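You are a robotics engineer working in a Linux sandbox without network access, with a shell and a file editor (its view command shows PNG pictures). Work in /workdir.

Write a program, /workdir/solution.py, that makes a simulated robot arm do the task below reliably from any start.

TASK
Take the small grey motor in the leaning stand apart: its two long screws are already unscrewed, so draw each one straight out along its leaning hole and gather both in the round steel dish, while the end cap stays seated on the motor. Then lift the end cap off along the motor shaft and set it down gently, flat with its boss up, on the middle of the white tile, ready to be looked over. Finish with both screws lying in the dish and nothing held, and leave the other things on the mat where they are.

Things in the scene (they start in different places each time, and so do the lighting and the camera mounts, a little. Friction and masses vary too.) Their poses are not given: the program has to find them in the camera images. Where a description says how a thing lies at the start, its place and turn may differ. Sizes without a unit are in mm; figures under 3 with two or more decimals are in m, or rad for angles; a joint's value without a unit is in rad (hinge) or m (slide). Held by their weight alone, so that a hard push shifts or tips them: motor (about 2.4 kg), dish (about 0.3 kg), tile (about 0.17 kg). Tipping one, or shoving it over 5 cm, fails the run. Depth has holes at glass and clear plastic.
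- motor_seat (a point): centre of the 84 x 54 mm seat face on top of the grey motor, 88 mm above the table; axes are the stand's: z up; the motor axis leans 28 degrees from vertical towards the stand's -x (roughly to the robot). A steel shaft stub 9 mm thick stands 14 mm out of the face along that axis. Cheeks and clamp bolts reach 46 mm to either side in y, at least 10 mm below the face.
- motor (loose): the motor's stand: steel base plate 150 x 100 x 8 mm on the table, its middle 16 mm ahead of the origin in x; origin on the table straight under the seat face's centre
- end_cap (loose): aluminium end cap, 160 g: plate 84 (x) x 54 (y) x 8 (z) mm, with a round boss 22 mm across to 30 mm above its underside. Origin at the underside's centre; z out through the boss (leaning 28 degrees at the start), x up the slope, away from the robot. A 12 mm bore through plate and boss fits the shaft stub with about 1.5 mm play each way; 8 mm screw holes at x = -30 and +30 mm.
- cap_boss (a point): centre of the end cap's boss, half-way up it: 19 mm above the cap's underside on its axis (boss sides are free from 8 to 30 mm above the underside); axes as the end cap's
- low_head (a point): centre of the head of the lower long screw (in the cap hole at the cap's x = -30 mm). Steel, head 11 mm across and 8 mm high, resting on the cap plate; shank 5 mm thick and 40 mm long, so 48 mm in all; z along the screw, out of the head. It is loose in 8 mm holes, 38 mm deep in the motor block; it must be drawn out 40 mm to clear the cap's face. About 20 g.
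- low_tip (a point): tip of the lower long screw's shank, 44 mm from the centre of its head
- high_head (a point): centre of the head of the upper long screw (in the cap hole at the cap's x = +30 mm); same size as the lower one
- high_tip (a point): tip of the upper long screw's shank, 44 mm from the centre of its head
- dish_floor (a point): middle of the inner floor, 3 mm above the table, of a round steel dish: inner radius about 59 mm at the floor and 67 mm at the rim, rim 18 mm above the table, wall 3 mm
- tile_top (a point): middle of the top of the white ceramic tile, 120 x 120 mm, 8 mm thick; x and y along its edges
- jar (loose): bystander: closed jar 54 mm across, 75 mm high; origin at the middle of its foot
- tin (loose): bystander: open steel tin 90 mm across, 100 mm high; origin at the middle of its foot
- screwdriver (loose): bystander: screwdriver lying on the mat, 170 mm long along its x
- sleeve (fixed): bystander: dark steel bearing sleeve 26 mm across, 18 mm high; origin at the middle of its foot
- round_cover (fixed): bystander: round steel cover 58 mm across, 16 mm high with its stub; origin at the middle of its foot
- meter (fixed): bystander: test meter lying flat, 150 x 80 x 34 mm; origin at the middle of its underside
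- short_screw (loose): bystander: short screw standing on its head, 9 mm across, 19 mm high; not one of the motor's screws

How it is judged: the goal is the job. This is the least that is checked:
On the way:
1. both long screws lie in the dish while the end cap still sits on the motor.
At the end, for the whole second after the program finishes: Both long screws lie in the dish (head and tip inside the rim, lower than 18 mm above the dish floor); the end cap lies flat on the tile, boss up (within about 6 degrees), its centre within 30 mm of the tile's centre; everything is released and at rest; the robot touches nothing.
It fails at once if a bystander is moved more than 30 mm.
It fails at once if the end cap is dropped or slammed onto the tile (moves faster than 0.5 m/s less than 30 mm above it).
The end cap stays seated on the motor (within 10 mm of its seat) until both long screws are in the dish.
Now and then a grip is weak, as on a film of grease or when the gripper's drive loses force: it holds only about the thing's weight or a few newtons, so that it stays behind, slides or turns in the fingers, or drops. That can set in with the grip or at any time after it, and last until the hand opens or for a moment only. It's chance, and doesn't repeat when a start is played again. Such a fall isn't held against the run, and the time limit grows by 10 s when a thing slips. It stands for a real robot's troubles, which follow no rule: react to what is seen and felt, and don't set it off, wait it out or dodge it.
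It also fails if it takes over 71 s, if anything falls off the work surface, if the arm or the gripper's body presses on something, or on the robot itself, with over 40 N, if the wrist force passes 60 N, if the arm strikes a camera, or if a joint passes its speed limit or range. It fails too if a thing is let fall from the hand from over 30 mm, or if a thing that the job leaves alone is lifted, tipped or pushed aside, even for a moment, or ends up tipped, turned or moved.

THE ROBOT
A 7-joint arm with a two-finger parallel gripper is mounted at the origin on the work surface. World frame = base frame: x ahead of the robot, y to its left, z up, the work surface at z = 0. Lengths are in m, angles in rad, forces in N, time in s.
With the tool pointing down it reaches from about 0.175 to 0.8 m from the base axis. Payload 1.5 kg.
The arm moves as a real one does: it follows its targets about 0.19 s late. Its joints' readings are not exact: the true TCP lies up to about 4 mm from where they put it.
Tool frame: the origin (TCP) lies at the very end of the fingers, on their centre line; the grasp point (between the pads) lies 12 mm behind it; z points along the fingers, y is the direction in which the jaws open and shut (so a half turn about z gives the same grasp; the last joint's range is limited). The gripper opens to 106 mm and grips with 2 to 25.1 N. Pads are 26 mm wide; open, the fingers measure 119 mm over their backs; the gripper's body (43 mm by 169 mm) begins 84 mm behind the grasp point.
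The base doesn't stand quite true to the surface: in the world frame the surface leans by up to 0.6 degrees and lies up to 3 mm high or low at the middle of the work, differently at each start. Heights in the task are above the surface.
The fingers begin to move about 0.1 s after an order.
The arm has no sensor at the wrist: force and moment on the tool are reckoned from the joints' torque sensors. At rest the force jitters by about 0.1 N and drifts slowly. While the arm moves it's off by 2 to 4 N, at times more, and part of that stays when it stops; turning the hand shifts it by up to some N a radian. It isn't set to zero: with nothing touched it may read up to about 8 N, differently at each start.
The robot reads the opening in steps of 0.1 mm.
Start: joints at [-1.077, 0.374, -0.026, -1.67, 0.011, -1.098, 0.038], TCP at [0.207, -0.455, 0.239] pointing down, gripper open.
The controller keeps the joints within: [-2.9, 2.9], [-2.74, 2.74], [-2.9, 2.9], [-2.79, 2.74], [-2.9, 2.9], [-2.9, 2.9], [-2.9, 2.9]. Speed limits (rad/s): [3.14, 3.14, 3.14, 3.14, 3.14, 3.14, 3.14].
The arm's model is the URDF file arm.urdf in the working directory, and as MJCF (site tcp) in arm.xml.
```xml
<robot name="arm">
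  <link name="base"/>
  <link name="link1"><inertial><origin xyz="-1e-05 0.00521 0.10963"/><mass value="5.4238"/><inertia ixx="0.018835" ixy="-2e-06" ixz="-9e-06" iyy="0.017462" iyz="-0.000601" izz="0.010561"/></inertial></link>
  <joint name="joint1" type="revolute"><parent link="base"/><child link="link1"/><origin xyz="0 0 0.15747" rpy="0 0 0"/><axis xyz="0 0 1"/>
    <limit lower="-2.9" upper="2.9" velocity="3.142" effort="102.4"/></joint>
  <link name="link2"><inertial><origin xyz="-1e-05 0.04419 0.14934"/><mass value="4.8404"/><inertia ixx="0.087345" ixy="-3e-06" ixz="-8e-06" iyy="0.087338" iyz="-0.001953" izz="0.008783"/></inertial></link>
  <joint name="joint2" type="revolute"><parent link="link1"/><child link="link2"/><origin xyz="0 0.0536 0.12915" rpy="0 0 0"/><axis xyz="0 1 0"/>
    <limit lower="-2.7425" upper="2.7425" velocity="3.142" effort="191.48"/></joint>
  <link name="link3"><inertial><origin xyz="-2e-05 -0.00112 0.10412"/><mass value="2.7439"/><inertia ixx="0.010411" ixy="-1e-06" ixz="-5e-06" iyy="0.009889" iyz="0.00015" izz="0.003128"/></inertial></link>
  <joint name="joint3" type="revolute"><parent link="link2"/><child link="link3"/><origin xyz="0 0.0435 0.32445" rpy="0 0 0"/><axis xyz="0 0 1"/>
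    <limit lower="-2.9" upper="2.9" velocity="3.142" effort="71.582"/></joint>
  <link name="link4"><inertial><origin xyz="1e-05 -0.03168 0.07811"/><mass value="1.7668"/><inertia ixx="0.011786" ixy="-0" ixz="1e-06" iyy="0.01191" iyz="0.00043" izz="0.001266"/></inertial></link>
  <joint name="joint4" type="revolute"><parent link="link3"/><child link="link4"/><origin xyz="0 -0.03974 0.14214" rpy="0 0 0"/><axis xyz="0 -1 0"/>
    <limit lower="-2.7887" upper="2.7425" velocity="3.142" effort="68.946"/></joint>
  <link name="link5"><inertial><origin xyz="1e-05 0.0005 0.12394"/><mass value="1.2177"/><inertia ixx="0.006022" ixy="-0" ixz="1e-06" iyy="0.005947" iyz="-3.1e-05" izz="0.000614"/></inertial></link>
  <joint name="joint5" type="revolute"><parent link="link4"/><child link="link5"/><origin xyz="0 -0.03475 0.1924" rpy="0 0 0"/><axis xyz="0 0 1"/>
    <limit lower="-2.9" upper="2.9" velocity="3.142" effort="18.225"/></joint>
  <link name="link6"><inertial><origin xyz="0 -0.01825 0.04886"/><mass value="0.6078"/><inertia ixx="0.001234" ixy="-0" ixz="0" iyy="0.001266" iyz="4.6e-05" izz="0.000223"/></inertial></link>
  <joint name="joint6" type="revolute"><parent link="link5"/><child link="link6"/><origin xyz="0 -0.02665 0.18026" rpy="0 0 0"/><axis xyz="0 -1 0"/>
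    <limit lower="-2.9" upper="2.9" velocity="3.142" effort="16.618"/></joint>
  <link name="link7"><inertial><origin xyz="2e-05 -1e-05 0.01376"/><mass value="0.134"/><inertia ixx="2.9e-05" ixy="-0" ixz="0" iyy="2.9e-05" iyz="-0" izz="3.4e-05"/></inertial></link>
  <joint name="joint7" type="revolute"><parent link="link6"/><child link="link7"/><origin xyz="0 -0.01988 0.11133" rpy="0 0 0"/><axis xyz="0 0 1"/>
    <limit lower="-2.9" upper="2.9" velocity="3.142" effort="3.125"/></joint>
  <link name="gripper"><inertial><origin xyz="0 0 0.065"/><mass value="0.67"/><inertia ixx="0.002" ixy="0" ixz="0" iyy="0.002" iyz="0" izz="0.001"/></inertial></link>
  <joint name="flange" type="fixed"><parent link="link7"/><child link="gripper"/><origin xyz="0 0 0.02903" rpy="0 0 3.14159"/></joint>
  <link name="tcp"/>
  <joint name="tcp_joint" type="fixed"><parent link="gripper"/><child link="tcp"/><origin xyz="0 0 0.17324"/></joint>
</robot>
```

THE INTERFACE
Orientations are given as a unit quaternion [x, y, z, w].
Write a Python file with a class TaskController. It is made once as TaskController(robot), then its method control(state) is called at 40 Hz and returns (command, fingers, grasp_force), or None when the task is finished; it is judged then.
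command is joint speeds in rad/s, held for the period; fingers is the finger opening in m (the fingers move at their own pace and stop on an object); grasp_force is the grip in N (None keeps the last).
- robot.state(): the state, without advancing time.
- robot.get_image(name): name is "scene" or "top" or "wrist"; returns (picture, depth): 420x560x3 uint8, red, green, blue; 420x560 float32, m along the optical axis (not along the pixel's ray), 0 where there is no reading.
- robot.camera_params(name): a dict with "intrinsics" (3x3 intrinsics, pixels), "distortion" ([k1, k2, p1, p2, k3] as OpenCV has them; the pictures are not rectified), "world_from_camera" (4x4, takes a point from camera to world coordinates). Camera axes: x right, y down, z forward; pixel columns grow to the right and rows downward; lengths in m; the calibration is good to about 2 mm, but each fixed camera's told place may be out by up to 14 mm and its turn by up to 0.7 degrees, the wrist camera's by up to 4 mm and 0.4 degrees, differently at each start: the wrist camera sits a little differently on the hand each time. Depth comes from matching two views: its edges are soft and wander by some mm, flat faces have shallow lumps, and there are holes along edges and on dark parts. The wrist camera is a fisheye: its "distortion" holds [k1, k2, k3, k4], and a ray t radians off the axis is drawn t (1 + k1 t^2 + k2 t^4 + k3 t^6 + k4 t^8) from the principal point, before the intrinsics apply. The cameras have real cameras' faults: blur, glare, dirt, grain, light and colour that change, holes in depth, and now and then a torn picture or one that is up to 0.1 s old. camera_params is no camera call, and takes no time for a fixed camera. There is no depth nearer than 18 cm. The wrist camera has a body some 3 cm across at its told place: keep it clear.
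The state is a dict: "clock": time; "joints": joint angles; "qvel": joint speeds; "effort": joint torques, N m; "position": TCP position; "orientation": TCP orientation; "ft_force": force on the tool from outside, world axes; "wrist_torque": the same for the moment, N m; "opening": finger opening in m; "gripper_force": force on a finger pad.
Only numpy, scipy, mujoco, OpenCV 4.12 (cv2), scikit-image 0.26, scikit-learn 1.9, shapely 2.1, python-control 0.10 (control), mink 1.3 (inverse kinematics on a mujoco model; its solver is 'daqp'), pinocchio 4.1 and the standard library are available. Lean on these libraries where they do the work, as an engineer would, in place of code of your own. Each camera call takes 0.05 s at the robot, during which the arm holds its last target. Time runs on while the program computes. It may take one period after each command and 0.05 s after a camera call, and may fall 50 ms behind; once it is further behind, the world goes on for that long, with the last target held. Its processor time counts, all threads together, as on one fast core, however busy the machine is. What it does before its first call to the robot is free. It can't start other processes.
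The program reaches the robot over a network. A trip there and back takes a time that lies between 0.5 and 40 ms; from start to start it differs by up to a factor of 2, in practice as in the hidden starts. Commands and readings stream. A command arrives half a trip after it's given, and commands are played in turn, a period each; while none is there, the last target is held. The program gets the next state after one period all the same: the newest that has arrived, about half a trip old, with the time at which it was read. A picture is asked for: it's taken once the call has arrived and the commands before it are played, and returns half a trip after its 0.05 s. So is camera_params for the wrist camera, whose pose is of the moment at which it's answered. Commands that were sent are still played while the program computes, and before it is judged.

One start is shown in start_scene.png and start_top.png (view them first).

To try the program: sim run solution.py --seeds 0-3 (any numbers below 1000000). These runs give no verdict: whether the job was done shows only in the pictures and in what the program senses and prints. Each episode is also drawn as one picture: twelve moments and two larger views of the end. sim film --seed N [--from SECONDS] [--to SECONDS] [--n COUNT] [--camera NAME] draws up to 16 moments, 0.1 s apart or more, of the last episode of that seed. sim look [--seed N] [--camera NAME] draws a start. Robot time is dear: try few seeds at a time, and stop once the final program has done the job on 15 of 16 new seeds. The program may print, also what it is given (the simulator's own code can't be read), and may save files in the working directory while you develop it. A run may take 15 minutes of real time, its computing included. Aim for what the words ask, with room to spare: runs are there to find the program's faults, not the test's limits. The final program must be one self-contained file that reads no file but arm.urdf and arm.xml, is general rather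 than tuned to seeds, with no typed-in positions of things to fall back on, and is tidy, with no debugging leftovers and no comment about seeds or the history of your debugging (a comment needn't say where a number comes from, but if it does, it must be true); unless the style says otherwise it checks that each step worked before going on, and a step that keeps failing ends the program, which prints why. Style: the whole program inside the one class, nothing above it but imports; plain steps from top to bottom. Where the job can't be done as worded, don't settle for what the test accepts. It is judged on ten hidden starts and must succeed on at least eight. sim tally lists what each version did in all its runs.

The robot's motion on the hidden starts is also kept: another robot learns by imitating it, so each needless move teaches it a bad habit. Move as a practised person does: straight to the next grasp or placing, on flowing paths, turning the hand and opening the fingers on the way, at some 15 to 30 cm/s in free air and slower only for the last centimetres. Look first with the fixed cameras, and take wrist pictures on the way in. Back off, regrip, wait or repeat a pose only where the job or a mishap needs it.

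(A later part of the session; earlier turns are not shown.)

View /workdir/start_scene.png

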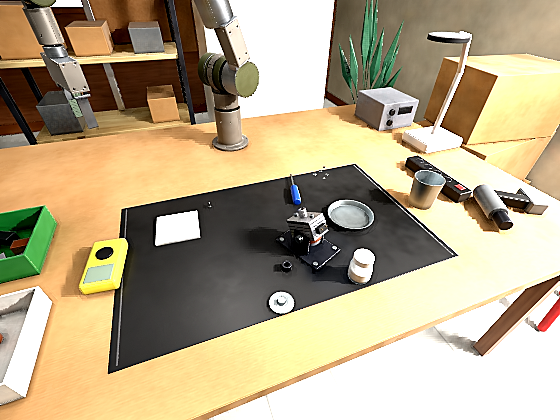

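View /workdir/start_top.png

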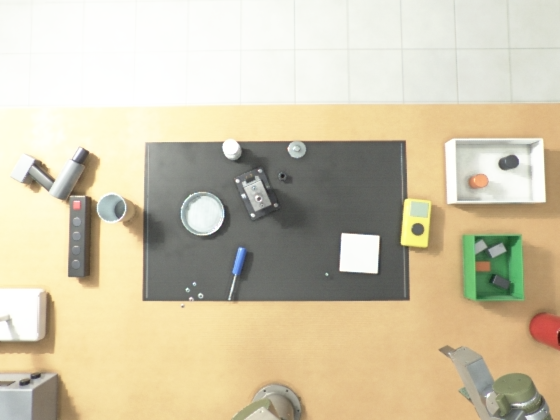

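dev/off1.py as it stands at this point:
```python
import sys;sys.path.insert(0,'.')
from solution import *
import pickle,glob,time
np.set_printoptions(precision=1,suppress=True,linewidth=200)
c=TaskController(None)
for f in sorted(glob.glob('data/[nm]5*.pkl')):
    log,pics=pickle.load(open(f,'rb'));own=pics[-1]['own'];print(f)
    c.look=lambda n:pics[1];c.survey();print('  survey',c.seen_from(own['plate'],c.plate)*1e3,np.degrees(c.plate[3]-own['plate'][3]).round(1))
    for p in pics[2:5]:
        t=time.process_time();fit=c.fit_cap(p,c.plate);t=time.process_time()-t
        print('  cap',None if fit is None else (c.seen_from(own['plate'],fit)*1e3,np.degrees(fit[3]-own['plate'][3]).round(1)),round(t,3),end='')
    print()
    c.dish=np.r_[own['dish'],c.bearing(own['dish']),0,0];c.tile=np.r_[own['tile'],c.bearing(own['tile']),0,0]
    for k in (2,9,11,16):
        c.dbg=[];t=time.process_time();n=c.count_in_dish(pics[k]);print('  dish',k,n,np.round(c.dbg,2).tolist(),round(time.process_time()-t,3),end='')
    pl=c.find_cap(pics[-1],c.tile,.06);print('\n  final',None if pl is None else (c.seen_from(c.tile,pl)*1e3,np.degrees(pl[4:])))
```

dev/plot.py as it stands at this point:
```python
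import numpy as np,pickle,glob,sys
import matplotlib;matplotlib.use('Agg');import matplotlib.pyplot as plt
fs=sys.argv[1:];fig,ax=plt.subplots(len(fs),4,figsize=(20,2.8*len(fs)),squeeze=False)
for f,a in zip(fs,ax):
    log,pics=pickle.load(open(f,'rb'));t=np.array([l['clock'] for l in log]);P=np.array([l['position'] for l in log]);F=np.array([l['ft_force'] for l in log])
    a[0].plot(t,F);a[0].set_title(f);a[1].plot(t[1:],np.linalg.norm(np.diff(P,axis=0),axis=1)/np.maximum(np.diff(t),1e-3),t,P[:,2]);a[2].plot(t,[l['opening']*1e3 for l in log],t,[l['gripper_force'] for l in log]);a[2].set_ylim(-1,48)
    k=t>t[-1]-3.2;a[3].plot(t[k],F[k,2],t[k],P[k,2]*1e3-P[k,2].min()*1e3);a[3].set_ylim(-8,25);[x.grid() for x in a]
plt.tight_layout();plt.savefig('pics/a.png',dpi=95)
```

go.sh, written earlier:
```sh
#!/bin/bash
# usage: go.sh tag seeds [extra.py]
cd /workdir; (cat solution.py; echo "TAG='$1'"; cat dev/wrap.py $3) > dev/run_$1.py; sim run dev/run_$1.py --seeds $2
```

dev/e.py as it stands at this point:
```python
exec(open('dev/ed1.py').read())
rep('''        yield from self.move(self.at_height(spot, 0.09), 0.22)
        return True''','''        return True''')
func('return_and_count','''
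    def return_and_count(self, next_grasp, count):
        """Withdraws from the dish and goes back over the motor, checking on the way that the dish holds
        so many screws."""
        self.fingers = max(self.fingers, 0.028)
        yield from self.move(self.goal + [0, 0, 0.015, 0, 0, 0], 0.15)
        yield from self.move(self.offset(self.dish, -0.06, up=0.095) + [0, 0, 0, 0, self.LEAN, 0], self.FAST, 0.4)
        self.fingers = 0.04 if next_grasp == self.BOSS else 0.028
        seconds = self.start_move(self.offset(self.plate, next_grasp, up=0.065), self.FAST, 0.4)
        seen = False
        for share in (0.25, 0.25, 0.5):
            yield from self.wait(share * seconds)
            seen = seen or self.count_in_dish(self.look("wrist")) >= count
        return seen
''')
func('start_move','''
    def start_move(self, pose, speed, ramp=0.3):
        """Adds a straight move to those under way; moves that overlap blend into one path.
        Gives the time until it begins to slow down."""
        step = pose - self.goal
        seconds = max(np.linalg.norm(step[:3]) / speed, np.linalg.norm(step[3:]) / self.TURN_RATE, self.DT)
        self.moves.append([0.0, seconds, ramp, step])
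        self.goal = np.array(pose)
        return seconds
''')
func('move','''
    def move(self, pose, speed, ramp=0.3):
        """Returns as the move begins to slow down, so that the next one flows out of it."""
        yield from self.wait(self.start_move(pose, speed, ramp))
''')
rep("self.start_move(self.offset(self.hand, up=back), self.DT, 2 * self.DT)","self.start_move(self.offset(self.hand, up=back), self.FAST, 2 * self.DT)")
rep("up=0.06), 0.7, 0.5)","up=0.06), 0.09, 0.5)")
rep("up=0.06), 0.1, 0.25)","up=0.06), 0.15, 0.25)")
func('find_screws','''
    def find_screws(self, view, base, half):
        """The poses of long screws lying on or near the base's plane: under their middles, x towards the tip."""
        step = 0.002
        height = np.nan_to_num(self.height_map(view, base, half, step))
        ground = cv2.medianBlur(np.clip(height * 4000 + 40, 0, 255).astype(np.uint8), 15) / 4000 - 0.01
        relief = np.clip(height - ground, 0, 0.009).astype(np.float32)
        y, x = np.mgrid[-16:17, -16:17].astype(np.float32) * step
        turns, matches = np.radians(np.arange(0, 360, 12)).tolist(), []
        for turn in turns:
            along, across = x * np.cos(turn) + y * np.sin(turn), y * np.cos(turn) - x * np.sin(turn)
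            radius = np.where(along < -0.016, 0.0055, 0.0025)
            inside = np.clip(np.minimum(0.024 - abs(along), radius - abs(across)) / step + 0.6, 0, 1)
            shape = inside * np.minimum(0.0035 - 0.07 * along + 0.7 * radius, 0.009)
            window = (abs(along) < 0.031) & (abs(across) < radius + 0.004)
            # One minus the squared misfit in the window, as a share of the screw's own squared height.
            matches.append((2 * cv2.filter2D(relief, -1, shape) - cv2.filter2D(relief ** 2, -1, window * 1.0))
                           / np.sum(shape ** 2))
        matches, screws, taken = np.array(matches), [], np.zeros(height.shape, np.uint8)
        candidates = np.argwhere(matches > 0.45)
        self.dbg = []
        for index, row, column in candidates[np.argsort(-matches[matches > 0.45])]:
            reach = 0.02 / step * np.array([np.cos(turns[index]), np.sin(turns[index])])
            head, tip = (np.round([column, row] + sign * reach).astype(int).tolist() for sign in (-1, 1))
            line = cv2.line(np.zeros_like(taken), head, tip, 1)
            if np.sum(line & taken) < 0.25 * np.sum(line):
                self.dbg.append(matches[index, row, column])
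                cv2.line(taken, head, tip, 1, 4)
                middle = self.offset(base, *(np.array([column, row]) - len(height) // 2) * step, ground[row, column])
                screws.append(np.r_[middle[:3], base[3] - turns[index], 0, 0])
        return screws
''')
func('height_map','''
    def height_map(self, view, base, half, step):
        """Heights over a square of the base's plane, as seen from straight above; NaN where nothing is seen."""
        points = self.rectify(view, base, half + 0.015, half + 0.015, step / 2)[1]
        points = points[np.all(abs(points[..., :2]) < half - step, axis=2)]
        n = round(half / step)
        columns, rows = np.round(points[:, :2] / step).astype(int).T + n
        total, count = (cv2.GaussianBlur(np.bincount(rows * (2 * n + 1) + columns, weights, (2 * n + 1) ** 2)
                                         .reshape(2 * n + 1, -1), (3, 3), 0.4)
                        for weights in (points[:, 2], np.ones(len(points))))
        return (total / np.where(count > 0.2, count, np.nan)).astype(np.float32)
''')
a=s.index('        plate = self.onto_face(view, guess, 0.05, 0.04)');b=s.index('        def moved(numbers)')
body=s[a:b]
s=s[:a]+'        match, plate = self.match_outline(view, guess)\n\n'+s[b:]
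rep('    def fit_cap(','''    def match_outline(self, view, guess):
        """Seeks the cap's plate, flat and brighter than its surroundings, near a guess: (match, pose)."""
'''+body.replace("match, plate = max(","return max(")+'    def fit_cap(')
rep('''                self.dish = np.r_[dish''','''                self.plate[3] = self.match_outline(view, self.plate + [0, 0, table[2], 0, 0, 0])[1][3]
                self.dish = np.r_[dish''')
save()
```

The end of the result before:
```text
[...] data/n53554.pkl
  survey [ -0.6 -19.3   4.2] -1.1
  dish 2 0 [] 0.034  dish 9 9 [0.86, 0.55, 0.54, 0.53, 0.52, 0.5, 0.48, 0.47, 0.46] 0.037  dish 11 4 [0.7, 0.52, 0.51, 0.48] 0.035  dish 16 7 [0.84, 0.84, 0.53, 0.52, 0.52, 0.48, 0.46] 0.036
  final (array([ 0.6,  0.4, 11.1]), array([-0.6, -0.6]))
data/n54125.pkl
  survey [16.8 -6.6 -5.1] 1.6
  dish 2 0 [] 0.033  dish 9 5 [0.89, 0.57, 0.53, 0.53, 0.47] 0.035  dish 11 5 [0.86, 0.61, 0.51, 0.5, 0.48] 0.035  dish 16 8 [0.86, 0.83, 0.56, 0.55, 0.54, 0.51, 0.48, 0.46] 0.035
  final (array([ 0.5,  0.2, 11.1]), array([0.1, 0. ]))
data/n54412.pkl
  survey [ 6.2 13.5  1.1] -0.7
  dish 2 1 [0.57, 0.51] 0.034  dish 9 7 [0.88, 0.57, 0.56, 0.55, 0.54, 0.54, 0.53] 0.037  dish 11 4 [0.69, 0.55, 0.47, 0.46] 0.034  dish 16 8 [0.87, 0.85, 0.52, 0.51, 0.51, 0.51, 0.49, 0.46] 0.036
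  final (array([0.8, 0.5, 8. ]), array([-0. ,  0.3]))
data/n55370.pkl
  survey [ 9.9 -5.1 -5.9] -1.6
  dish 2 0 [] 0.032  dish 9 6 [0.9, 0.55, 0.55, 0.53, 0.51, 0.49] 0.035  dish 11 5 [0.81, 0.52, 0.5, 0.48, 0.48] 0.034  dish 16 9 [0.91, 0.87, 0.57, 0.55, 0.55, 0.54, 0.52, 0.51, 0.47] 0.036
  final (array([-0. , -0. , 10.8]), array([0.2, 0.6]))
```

```bash
cd /workdir; cat > dev/e.py <<'E'
exec(open('dev/ed1.py').read())
rep("relief = np.clip(height - ground, 0, 0.009).astype(np.float32)","relief = np.where(height - ground > 0.013, 0.02, np.clip(height - ground, 0, 0.009)).astype(np.float32)")
s=s.replace("matches > 0.45","matches > 0.63")
save()
E
python dev/e.py;  OMP_NUM_THREADS=1 python dev/off1.py | grep  "  dish"
cat > dev/drop.py <<'E'
    def gather_screw(s,*a,**k):
        s.arm_drop=np.random.default_rng().uniform(.75,2.2);s.t0=None
        yield from super().gather_screw(*a,**k)
    def move_cap(s):
        s.arm_drop=np.random.default_rng().uniform(.7,2.0);s.t0=None
        yield from super().move_cap()
    def find_screws(s,v,b,h):
        r=super().find_screws(v,b,h);s.say(f'   screws half {h} {np.round(s.dbg,2).tolist()} {[ (x[:4]*[1e3,1e3,1e3,57.3]).round().tolist() for x in r]}');return r
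    def find_cap(s,v,b,h):
        r=super().find_cap(v,b,h);s.say(f'   cap half {h} {None if r is None else (r*[1e3,1e3,1e3,57.3,57.3,57.3]).round(1)}');return r
    def grasp(s,f,o,w):
        r=yield from super().grasp(f,o,w);s.say(f'   grasp {(f*[1e3,1e3,1e3,57.3,57.3,57.3]).round()} {o} {r} {s.state["opening"]:.4f}');return r
    def meddle(s,out):
        t=s.state['clock']
        if getattr(s,'arm_drop',None) is None: return out
        if s.t0 is None and s.state['gripper_force']>15: s.t0=t
        if s.t0 is not None and t>s.t0+s.arm_drop:
            if t>s.t0+s.arm_drop+.2: s.say(f'   DROPPED at {s.arm_drop:.2f} {s.hand[:3]*1e3}');s.arm_drop=None
            elif s.fingers==0: return out[0],s.held_width+.004,out[2]
        return out
E
dev/go.sh d 6-9 dev/drop.py
```

```text
  dish 2 0 [] 0.033  dish 9 0 [] 0.032  dish 11 0 [] 0.033  dish 16 0 [] 0.033
  dish 2 0 [] 0.033  dish 9 0 [] 0.033  dish 11 0 [] 0.032  dish 16 0 [] 0.033
  dish 2 0 [] 0.033  dish 9 1 [0.87] 0.034  dish 11 1 [0.81] 0.034  dish 16 2 [0.89, 0.83] 0.034
  dish 2 0 [] 0.033  dish 9 1 [0.81] 0.033  dish 11 1 [0.74] 0.033  dish 16 2 [0.85, 0.85] 0.034
  dish 2 0 [] 0.033  dish 9 1 [0.87] 0.033  dish 11 1 [0.78] 0.033  dish 16 1 [0.84] 0.033
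  dish 2 0 [] 0.033  dish 9 0 [] 0.033  dish 11 0 [] 0.034  dish 16 1 [0.8] 0.034
  dish 2 0 [] 0.033  dish 9 0 [] 0.032  dish 11 0 [0.68] 0.033  dish 16 0 [] 0.032
  dish 2 0 [] 0.033  dish 9 1 [0.89] 0.035  dish 11 1 [0.76] 0.034  dish 16 2 [0.88, 0.84] 0.034
  dish 2 0 [] 0.033  dish 9 1 [0.86] 0.033  dish 11 1 [0.7] 0.033  dish 16 2 [0.84, 0.84] 0.033
  dish 2 0 [] 0.034  dish 9 1 [0.89] 0.035  dish 11 1 [0.86] 0.033  dish 16 2 [0.86, 0.83] 0.035
  dish 2 0 [] 0.033  dish 9 1 [0.88] 0.033  dish 11 1 [0.69] 0.032  dish 16 2 [0.87, 0.85] 0.034
  dish 2 0 [] 0.036  dish 9 1 [0.9] 0.034  dish 11 1 [0.81] 0.034  dish 16 2 [0.91, 0.87] 0.034
seed 6: ran (35.3 s, 0.32 s of it while the program computed)
  peaks (forces smoothed over 0.04 s; joint_speed as a share of its limit): {'wrist_N': 8.0, 'joint_speed': 0.48}
  printed:
      4.5 s     grasp [586.  -5.  81.   0.  28.   0.] 0.028 True 0.0096
      5.5 s     DROPPED at 0.79 [554.07  -9.99 142.15]
      5.8 s  looking for the screw
      7.4 s     screws half 0.066 [] []
      7.4 s     screws half 0.21 [0.83] [[474.0, -16.0, 3.0, -172.0]]
      9.8 s     grasp [490. -14.   3.   8.   0.   0.] 0.024 True 0.0097
     13.8 s     screws half 0.066 [0.86] [[543.0, -217.0, 4.0, -204.0]]
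     14.5 s  screw 1 is in the dish
     15.9 s     grasp [641.  -5. 110.   0.  28.   0.] 0.028 True 0.0096
     18.0 s     DROPPED at 1.92 [ 516.1  -233.16   71.28]
     19.7 s     screws half 0.066 [0.82, 0.8] [[541.0, -216.0, 4.0, -204.0], [517.0, -256.0, 3.0, -372.0]]
     20.3 s  screw 2 is in the dish
     21.7 s     grasp [614.  -5.  95.   0.  28.   0.] 0.04 True 0.0210
     23.4 s     DROPPED at 1.48 [559.12 222.98 106.85]
     27.1 s     cap half 0.06 [556.3 217.9  18.8  25.9  -0.7   0.3]
     27.1 s  looking for the end cap
     28.7 s     cap half 0.21 [555.2 216.1  18.3  27.6  -0.9   0.3]
     31.0 s     grasp [555. 216.  21.  21.   0.   0.] 0.036 True 0.0216
     34.0 s     cap half 0.06 [552.8 275.   18.8  25.9  -0.8   0.2]
     34.0 s  the end cap lies on the tile
    key 57334
seed 7: ran (34.55 s, 0.33 s of it while the program computed)
  peaks (forces smoothed over 0.04 s; joint_speed as a share of its limit): {'wrist_N': 19.97, 'joint_speed': 0.46}
  printed:
      4.7 s     grasp [617.  57.  81. -13.  28.   0.] 0.028 True 0.0096
      6.9 s     DROPPED at 1.98 [516.46 231.92  89.91]
      8.6 s     screws half 0.066 [0.84] [[520.0, 259.0, 5.0, 11.0]]
      9.2 s  screw 1 is in the dish
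     10.7 s     grasp [670.  45. 110. -13.  28.   0.] 0.028 True 0.0096
     11.9 s     DROPPED at 1.03 [618.13  79.85 162.81]
     12.1 s  looking for the screw
     13.8 s     screws half 0.066 [0.71] [[520.0, 259.0, 4.0, 11.0]]
     13.8 s     screws half 0.21 [0.89, 0.66] [[515.0, 105.0, 2.0, -194.0], [519.0, 259.0, 4.0, 10.0]]
     16.5 s     grasp [530. 101.   2. -14.   0.   0.] 0.024 True 0.0097
     20.7 s     screws half 0.066 [0.89, 0.87] [[538.0, 217.0, 4.0, -157.0], [520.0, 259.0, 5.0, 11.0]]
     21.3 s  screw 2 is in the dish
     22.8 s     grasp [644.  51.  95. -13.  28.   0.] 0.04 True 0.0210
     24.9 s     DROPPED at 1.93 [ 524.57 -202.26   52.78]
     26.4 s     cap half 0.06 [ 526.6 -184.7   15.3  -21.    -0.3    0.1]
     26.4 s  looking for the end cap
     27.7 s     cap half 0.21 [ 525.2 -185.    14.7  -21.6   -0.8    0.2]
     30.0 s     grasp [ 525. -185.   18.  -19.    0.    0.] 0.036 True 0.0211
     33.2 s     cap half 0.06 [ 523.9 -204.9   15.2  -21.    -0.1    0.2]
     33.2 s  the end cap lies on the tile
    key 51650
seed 8: ran (44.08 s, 0.49 s of it while the program computed)
  peaks (forces smoothed over 0.04 s; joint_speed as a share of its limit): {'wrist_N': 8.03, 'joint_speed': 0.39}
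  printed:
      4.3 s     grasp [534.  15.  79.   9.  28.   0.] 0.028 True 0.0096
      5.6 s     DROPPED at 1.04 [507.79 -38.15 137.82]
      5.8 s  looking for the screw
      7.6 s     screws half 0.066 [] []
      7.6 s     screws half 0.21 [0.73] [[502.0, -66.0, -0.0, -346.0]]
     10.3 s     grasp [486. -70.  -0.  14.   0.   0.] 0.024 True 0.0097
     14.7 s     screws half 0.066 [0.88] [[557.0, -297.0, 2.0, -30.0]]
     15.6 s  screw 1 is in the dish
     16.9 s     grasp [588.  23. 108.   9.  28.   0.] 0.028 True 0.0095
     18.3 s     DROPPED at 1.10 [549.16 -52.82 158.54]
     18.5 s  looking for the screw
     20.2 s     screws half 0.066 [0.77] [[553.0, -299.0, 3.0, -30.0]]
     20.2 s     screws half 0.21 [0.82, 0.81] [[554.0, -298.0, 3.0, -23.0], [507.0, -96.0, 0.0, -323.0]]
     23.6 s     grasp [ 494. -106.    0.   37.    0.    0.] 0.024 True 0.0096
     28.5 s     screws half 0.066 [0.91, 0.88] [[541.0, -324.0, 2.0, -30.0], [557.0, -297.0, 2.0, -30.0]]
     29.3 s  screw 2 is in the dish
     30.7 s     grasp [561.  19.  94.   9.  28.   0.] 0.04 True 0.0210
     32.3 s     DROPPED at 1.36 [506.2  208.79 107.02]
     36.0 s     cap half 0.06 [506.9 201.   16.6  26.1  -0.4  -0.2]
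     36.0 s  looking for the end cap
     37.5 s     cap half 0.21 [506.6 199.4  16.3  28.1  -0.6   0.2]
     39.7 s     grasp [507. 199.  19.  21.   0.   0.] 0.036 True 0.0213
     42.7 s     cap half 0.06 [499.4 255.8  16.2  26.1  -0.6  -0.3]
     42.7 s  the end cap lies on the tile
    key 56485
seed 9: ran (31.96 s, 0.35 s of it while the program computed)
  peaks (forces smoothed over 0.04 s; joint_speed as a share of its limit): {'wrist_N': 2.35, 'joint_speed': 0.4}
  printed:
      4.5 s     grasp [625.  -2.  77.  10.  28.   0.] 0.028 True 0.0097
      6.6 s     DROPPED at 1.88 [ 580.02 -264.81   97.68]
      8.3 s     screws half 0.066 [] []
      8.6 s     screws half 0.066 [] []
      9.3 s     screws half 0.066 [0.73] [[632.0, -356.0, 1.0, -292.0]]
      9.3 s  screw 1 is in the dish
     10.7 s     grasp [679.   8. 106.  10.  28.   0.] 0.028 True 0.0096
     11.8 s     DROPPED at 0.86 [643.09 -13.4  167.41]
     12.0 s  looking for the screw
     13.5 s     screws half 0.066 [0.72] [[631.0, -358.0, 3.0, -292.0]]
     13.5 s     screws half 0.21 [0.85] [[544.0, -57.0, -1.0, -162.0]]
     16.2 s     grasp [559. -52.  -1.  18.   0.   0.] 0.024 True 0.0097
     20.8 s     screws half 0.066 [0.9] [[594.0, -317.0, 2.0, -208.0]]
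     21.1 s     screws half 0.066 [0.85] [[594.0, -317.0, 1.0, -208.0]]
     21.8 s     screws half 0.066 [0.85, 0.69] [[593.0, -319.0, 1.0, -208.0], [632.0, -356.0, 1.0, -292.0]]
     21.8 s  screw 2 is in the dish
     23.1 s     grasp [652.   3.  92.  10.  28.   0.] 0.04 True 0.0210
     24.1 s     DROPPED at 0.74 [615.11  30.57 131.5 ]
     24.3 s  looking for the end cap
     25.5 s     cap half 0.21 None
     25.5 s     cap half 0.05 None
     26.5 s     cap half 0.21 None
     26.5 s     cap half 0.05 None
     27.9 s     cap half 0.21 None
     27.9 s     cap half 0.05 None
     29.1 s     cap half 0.21 None
     29.1 s     cap half 0.05 None
     30.6 s     cap half 0.21 None
     30.6 s     cap half 0.05 None
     30.6 s  giving up: the end cap is not to be seen lying boss up
    key 55412
seed 6 drawn, picture: /workdir/pics/film_44_6.png
seed 7 drawn, picture: /workdir/pics/film_44_7.png
seed 8 drawn, picture: /workdir/pics/film_44_8.png
seed 9 drawn, picture: /workdir/pics/film_44_9.png
4 run
```

View /workdir/pics/film_44_9.png

```bash
cd /workdir; python dev/plot.py data/d5*.pkl; python - <<'E'
import pickle,numpy as np
log,p=pickle.load(open('data/d57334.pkl','rb'))
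for l in log:
    if 17.7<l['clock']<18.4 or 23.15<l['clock']<23.7: print(round(l['clock'],2),l['opening'],round(l['gripper_force'],1),l['fing'],l['position'].round(3))
E
```

View /workdir/pics/a.png

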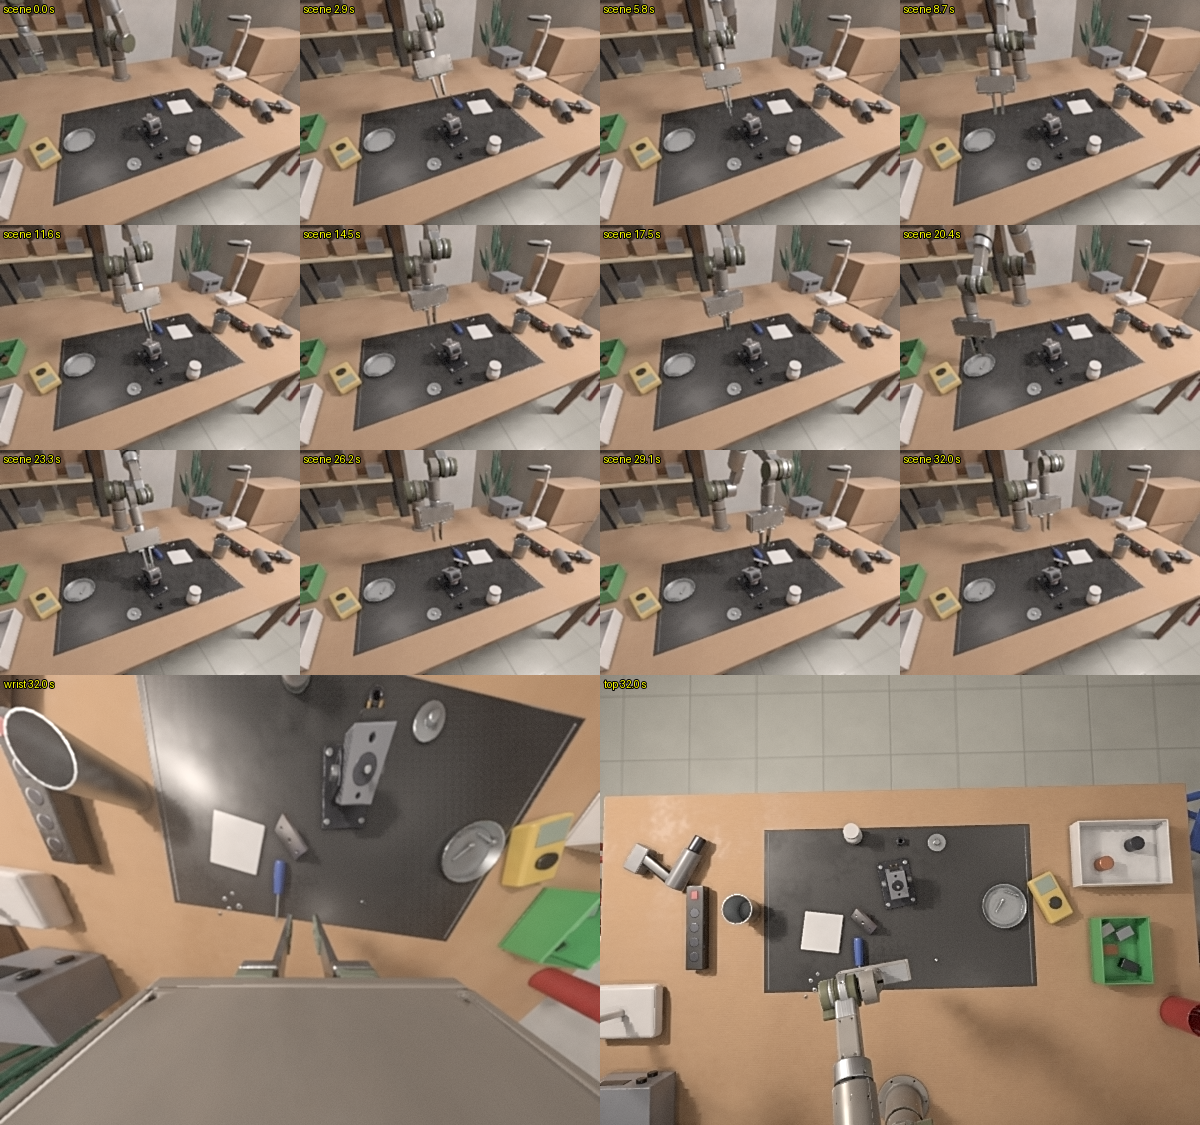

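```text
17.71 0.009164 25.0 0.0 [ 0.538 -0.181  0.116]
17.73 0.009164 25.0 0.0 [ 0.536 -0.187  0.114]
17.76 0.009164 25.0 0.0 [ 0.533 -0.193  0.112]
17.78 0.009164 25.0 0.0 [ 0.531 -0.198  0.109]
17.81 0.009164 25.0 0.0 [ 0.529 -0.204  0.106]
17.83 0.009164 25.0 0.0 [ 0.527 -0.209  0.103]
17.86 0.009164 25.0 0.0 [ 0.525 -0.213  0.1  ]
17.88 0.009164 25.0 0.0 [ 0.523 -0.218  0.096]
17.91 0.009164 25.0 0.0 [ 0.522 -0.221  0.092]
17.93 0.009164 25.0 0.0 [ 0.52  -0.225  0.088]
17.96 0.010788 0.0 0.0 [ 0.519 -0.227  0.084]
17.98 0.012528000000000001 0.0 0.0 [ 0.518 -0.23   0.08 ]
18.01 0.013572 0.0 0.0 [ 0.517 -0.232  0.075]
18.03 0.014152 0.0 0.0 [ 0.516 -0.233  0.071]
18.06 0.0145 0.0 0.0 [ 0.515 -0.234  0.067]
18.08 0.014732 0.0 0.0 [ 0.515 -0.235  0.064]
18.11 0.014848 0.0 0.0 [ 0.514 -0.236  0.06 ]
18.13 0.014848 0.0 0.0 [ 0.513 -0.236  0.057]
18.16 0.01334 0.0 0.0 [ 0.513 -0.236  0.054]
18.18 0.010092 0.0 0.0 [ 0.513 -0.237  0.051]
18.21 0.0062640000000000005 0.0 0.0 [ 0.513 -0.237  0.049]
18.23 0.003712 0.0 0.0 [ 0.513 -0.237  0.046]
18.26 0.0022040000000000002 0.0 0.0 [ 0.513 -0.237  0.044]
18.28 0.001276 0.0 0.028 [ 0.513 -0.237  0.042]
18.31 0.000812 0.0 0.028 [ 0.512 -0.237  0.041]
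18.33 0.000464 0.0 0.028 [ 0.512 -0.237  0.039]
18.36 0.000464 0.0 0.028 [ 0.512 -0.237  0.037]
18.38 0.000464 0.0 0.028 [ 0.512 -0.237  0.036]
23.17 0.020996 25.0 0.0 [0.567 0.157 0.116]
23.19 0.020996 25.0 0.0 [0.566 0.164 0.115]
23.22 0.020996 25.0 0.0 [0.565 0.17  0.115]
23.24 0.020996 25.0 0.0 [0.565 0.177 0.114]
23.27 0.020996 25.0 0.0 [0.564 0.183 0.113]
23.29 0.020996 25.0 0.0 [0.563 0.19  0.112]
23.32 0.020996 25.0 0.0 [0.562 0.197 0.111]
23.34 0.022504 0.0 0.0 [0.561 0.203 0.11 ]
23.37 0.023896 0.0 0.0 [0.56  0.21  0.109]
23.39 0.024824 0.0 0.0 [0.56  0.217 0.108]
23.42 0.025288 0.0 0.0 [0.559 0.223 0.107]
23.44 0.02552 0.0 0.0 [0.558 0.229 0.105]
23.47 0.025752 0.0 0.0 [0.558 0.235 0.104]
23.49 0.025868 0.0 0.0 [0.557 0.241 0.102]
23.52 0.025868 0.0 0.0 [0.556 0.246 0.099]
23.54 0.02436 0.0 0.0 [0.555 0.251 0.096]
23.57 0.021112 0.0 0.0 [0.555 0.255 0.093]
23.59 0.016936 0.0 0.0 [0.554 0.259 0.09 ]
23.62 0.01218 0.0 0.0 [0.553 0.262 0.086]
23.64 0.007424 0.0 0.0 [0.553 0.265 0.082]
23.67 0.0044080000000000005 0.0 0.0 [0.552 0.267 0.078]
23.69 0.002552 0.0 0.0 [0.552 0.268 0.074]
```

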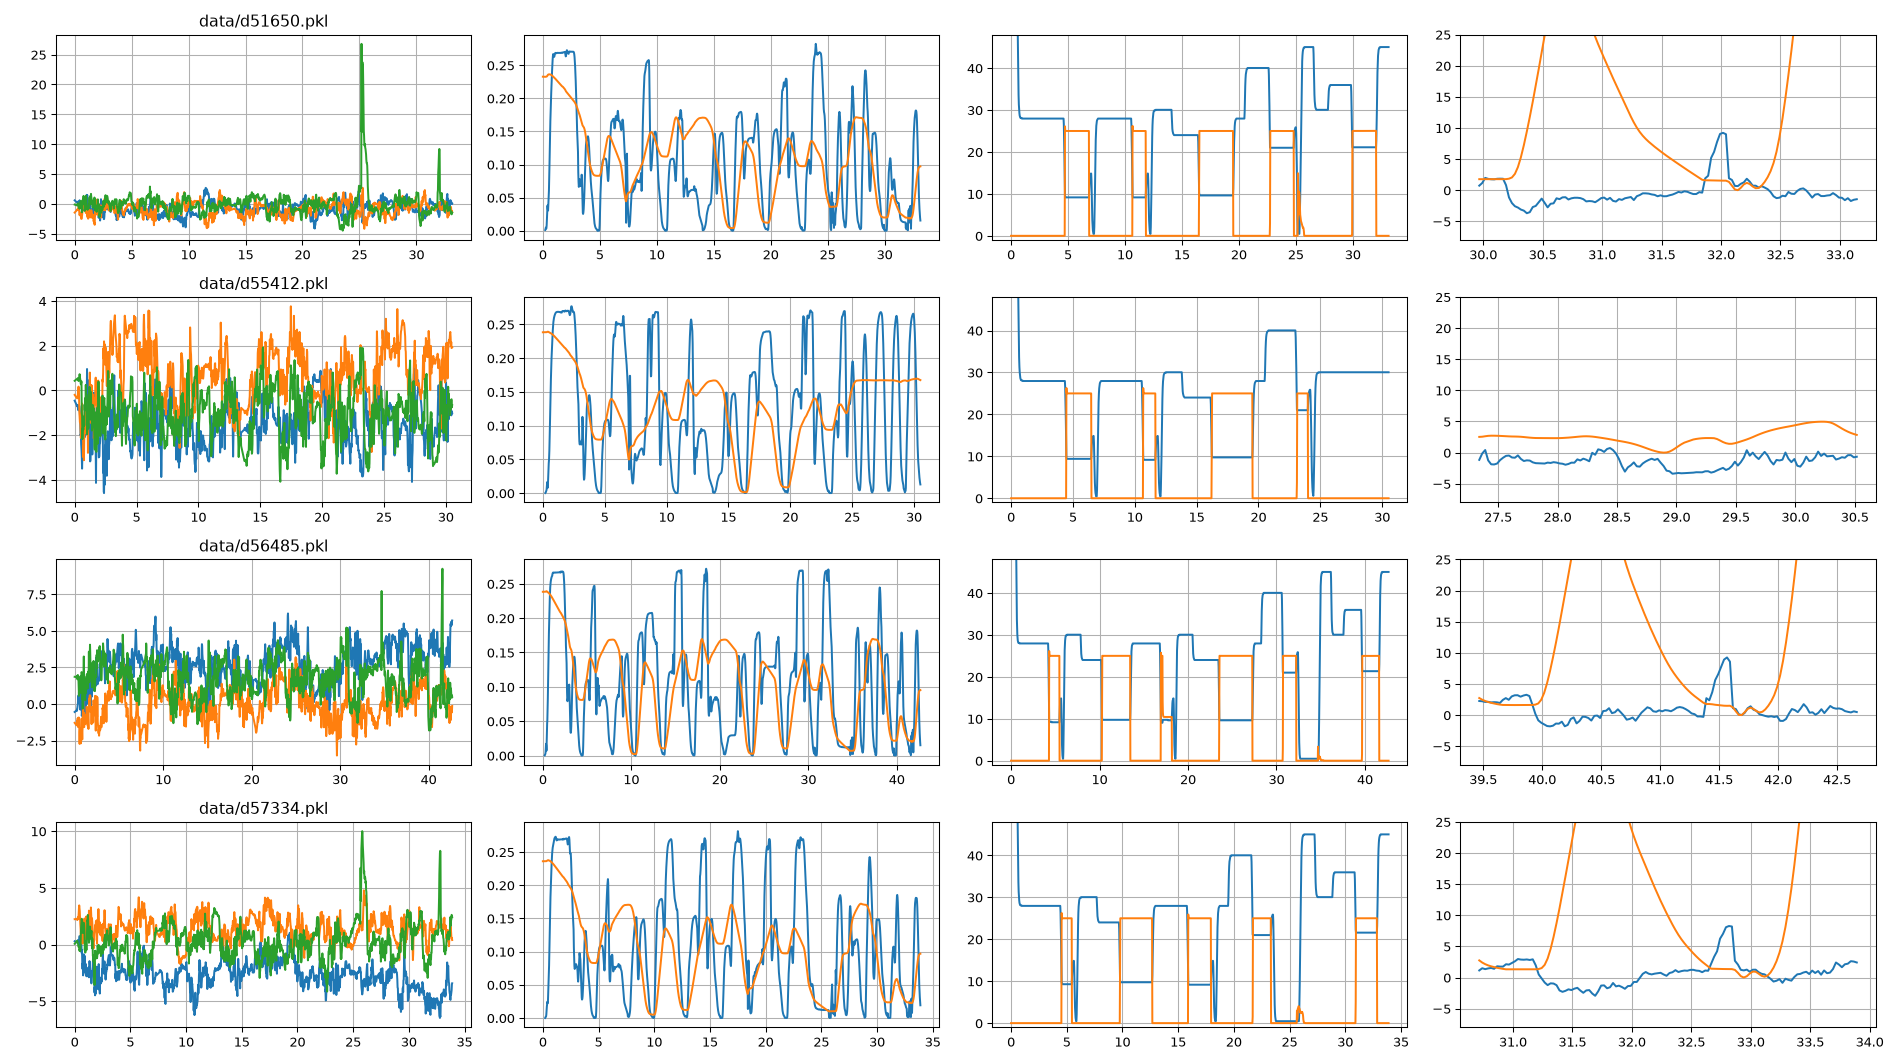

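```bash
cd /workdir; python - <<'E'
import pickle,numpy as np
for f,a,b in (('m56485',4.45,5.0),('m55412',10.9,11.4),('m55412',17.4,18.05),('d56485',16.85,17.4)):
    log,p=pickle.load(open(f'data/{f}.pkl','rb'));L=[l for l in log if a<l['clock']<b];print(f)
    for l in L: print('  ',round(l['clock'],2),round(l['opening']*1e3,1),round(l['gripper_force'],1),round(np.linalg.norm(l['position']-L[0]['position'])*1e3,1),round(np.linalg.norm(l['cmd'][:3]-L[0]['cmd'][:3])*1e3,1),l['ft_force'].round(1))
E
```

```text
m56485
   4.46 19.0 0.0 0.0 0.0 [2.4 0.8 2.6]
   4.48 14.3 0.0 0.1 0.0 [2.5 0.6 2.4]
   4.51 9.6 26.2 0.2 0.0 [2.4 0.7 2.6]
   4.53 9.3 25.0 0.2 0.1 [1.9 0.8 3.5]
   4.56 9.3 25.0 0.2 0.4 [1.8 0.9 3.5]
   4.58 9.3 25.0 0.2 1.0 [1.6 0.9 3.8]
   4.61 9.3 25.0 0.2 1.8 [1.4 0.8 4.1]
   4.63 9.3 25.0 0.2 3.0 [1.5 0.9 4.2]
   4.66 9.3 25.0 0.2 4.6 [1.5 0.8 3.9]
   4.68 9.3 25.0 0.2 6.5 [1.5 0.8 4. ]
   4.71 9.9 10.5 0.2 8.7 [2.1 0.9 3.2]
   4.73 10.3 4.4 0.2 11.1 [2.6 0.8 2. ]
   4.76 10.7 1.8 0.2 13.8 [2.5 1.1 1.5]
   4.78 10.8 0.8 0.9 16.5 [2.5 0.9 1.2]
   4.81 10.7 0.6 2.0 19.3 [3.2 1.2 1.2]
   4.83 10.4 0.5 3.4 22.0 [3.5 1.6 0.4]
   4.86 7.0 0.0 5.0 24.8 [3.8 1.2 0.2]
   4.88 4.2 0.0 6.8 27.5 [4.  0.7 0.5]
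   4.91 2.4 0.0 8.9 30.2 [4.1 0.  0.9]
   4.93 1.4 0.0 11.2 33.0 [3.8 0.6 1.7]
   4.96 0.8 0.0 13.6 35.8 [3.  1.2 2. ]
   4.98 0.5 0.0 16.1 38.5 [2.5 1.2 1.4]
m55412
   10.92 14.3 0.0 0.0 0.0 [-2.7  1.2 -0.2]
   10.94 9.6 26.2 0.1 0.0 [-2.7  1.3 -0.1]
   10.97 9.2 25.0 0.1 0.1 [-3.   1.2  0.3]
   10.99 9.2 25.0 0.1 0.4 [-2.9  1.3  0.3]
   11.02 9.2 25.0 0.1 1.0 [-3.1  1.3  0.5]
   11.04 9.2 25.0 0.1 1.8 [-3.2  1.2  0.6]
   11.07 9.2 25.0 0.1 3.0 [-3.2  1.2  0.5]
   11.09 9.2 25.0 0.1 4.6 [-3.1  1.2  0.5]
   11.12 9.2 25.0 0.1 6.5 [-3.2  1.2  0.6]
   11.14 9.3 18.7 0.1 8.7 [-3.2  1.2  0.5]
   11.17 9.9 7.8 0.1 11.1 [-2.7  1.2 -0.4]
   11.19 10.3 3.2 0.2 13.8 [-2.3  1.3 -0.7]
   11.22 10.7 1.3 0.8 16.5 [-2.   1.1 -1. ]
   11.24 10.7 0.7 1.8 19.2 [-1.7  1.  -1. ]
   11.27 10.2 0.1 3.3 22.0 [-2.2  1.4 -0.8]
   11.29 6.4 0.0 5.0 24.7 [-1.8  1.  -0.6]
   11.32 3.8 0.0 6.9 27.5 [-1.5  1.5 -0.9]
   11.34 2.2 0.0 9.0 30.3 [-1.2  1.6 -1.3]
   11.37 1.3 0.0 11.3 33.0 [-1.2  1.2 -1.5]
   11.39 0.8 0.0 13.7 35.8 [-1.4  0.6 -1.1]
m55412
   17.41 26.2 0.0 0.0 0.0 [-2.3 -0.4 -0.6]
   17.43 21.1 1.8 0.2 0.0 [-3.2 -0.2 -1. ]
   17.46 21.0 25.0 0.2 0.0 [-2.5 -0.5 -0.2]
   17.48 21.0 25.0 0.2 0.1 [-2.7 -0.2  0.4]
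   17.51 21.0 25.0 0.2 0.4 [-3.2  0.   1.1]
   17.53 21.0 25.0 0.2 0.9 [-3.1 -0.3  0.9]
   17.56 21.0 25.0 0.2 1.6 [-3.1 -0.3  1.1]
   17.58 21.0 25.0 0.2 2.7 [-3.3 -0.1  1.3]
   17.61 21.0 25.0 0.2 4.1 [-3.2 -0.3  1.1]
   17.63 21.0 25.0 0.2 5.9 [-3.2 -0.3  1.2]
   17.66 21.1 12.0 0.2 7.9 [-3.1 -0.2  0.8]
   17.68 21.1 9.0 0.2 10.1 [-2.  -0.3 -0.9]
   17.71 21.1 8.2 0.2 12.5 [-1.7 -0.1 -1.3]
   17.73 21.1 7.9 0.6 15.0 [-1.4  0.2 -1.4]
   17.76 21.1 7.8 1.5 17.5 [-1.3  0.  -1.2]
   17.78 21.1 7.8 2.7 20.0 [-1.6  0.1 -1. ]
   17.81 21.1 7.8 4.3 22.5 [-2.   0.6 -1.6]
   17.83 21.1 7.8 6.0 25.0 [-2.1  0.6 -1.8]
   17.86 21.1 7.8 7.9 27.5 [-1.8  0.3 -1.8]
   17.88 21.0 7.8 10.0 30.0 [-1.7  0.7 -2.6]
   17.91 21.0 7.8 12.2 32.5 [-2.6  0.6 -2.2]
   17.93 20.9 7.8 14.5 35.0 [-1.9  1.1 -2. ]
   17.96 20.4 7.7 16.9 37.4 [-1.6  1.4 -1.6]
   17.98 13.2 0.0 19.4 39.8 [-2.6  1.8 -0.5]
   18.01 7.9 0.0 22.0 41.9 [-1.8  1.3 -0. ]
   18.03 4.6 0.0 24.5 43.8 [-1.4  1.   0.2]
d56485
   16.86 23.2 0.0 0.0 0.0 [2.4 0.6 2.9]
   16.88 19.0 0.0 0.1 0.0 [2.4 0.7 2.9]
   16.91 14.3 0.0 0.1 0.0 [2.3 0.6 2.9]
   16.93 9.5 25.7 0.2 0.0 [2.1 0.7 3.3]
   16.96 9.2 25.0 0.2 0.1 [2.1 0.6 3.3]
   16.98 9.0 25.0 0.2 0.4 [1.9 0.7 3.4]
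   17.01 9.0 25.0 0.2 1.0 [1.8 0.6 3.6]
   17.03 9.0 25.0 0.2 1.8 [1.7 0.7 3.7]
   17.06 9.0 25.0 0.2 3.0 [1.7 0.7 3.7]
   17.08 9.0 25.0 0.2 4.6 [1.9 0.6 3.6]
   17.11 9.0 25.0 0.2 6.5 [1.9 0.6 3.7]
   17.13 9.5 14.0 0.2 8.7 [2.  0.7 3.5]
   17.16 9.7 11.6 0.2 11.1 [2.6 0.8 2.7]
   17.18 9.7 10.8 0.2 13.8 [2.4 0.8 2.1]
   17.21 9.7 10.6 0.9 16.5 [2.5 0.7 1.2]
   17.23 9.7 10.5 2.0 19.3 [2.5 0.7 1.2]
   17.26 9.7 10.4 3.4 22.0 [3.2 1.  0.6]
   17.28 9.7 10.4 5.1 24.7 [3.3 0.7 0.3]
   17.31 9.7 10.4 6.9 27.5 [3.4 0.4 0.3]
   17.33 9.7 10.4 9.0 30.3 [3.9 0.6 0.7]
   17.36 9.7 10.4 11.3 33.0 [4.3 0.3 0.3]
   17.38 9.7 10.4 13.7 35.8 [ 3.6  0.3 -0.1]
```

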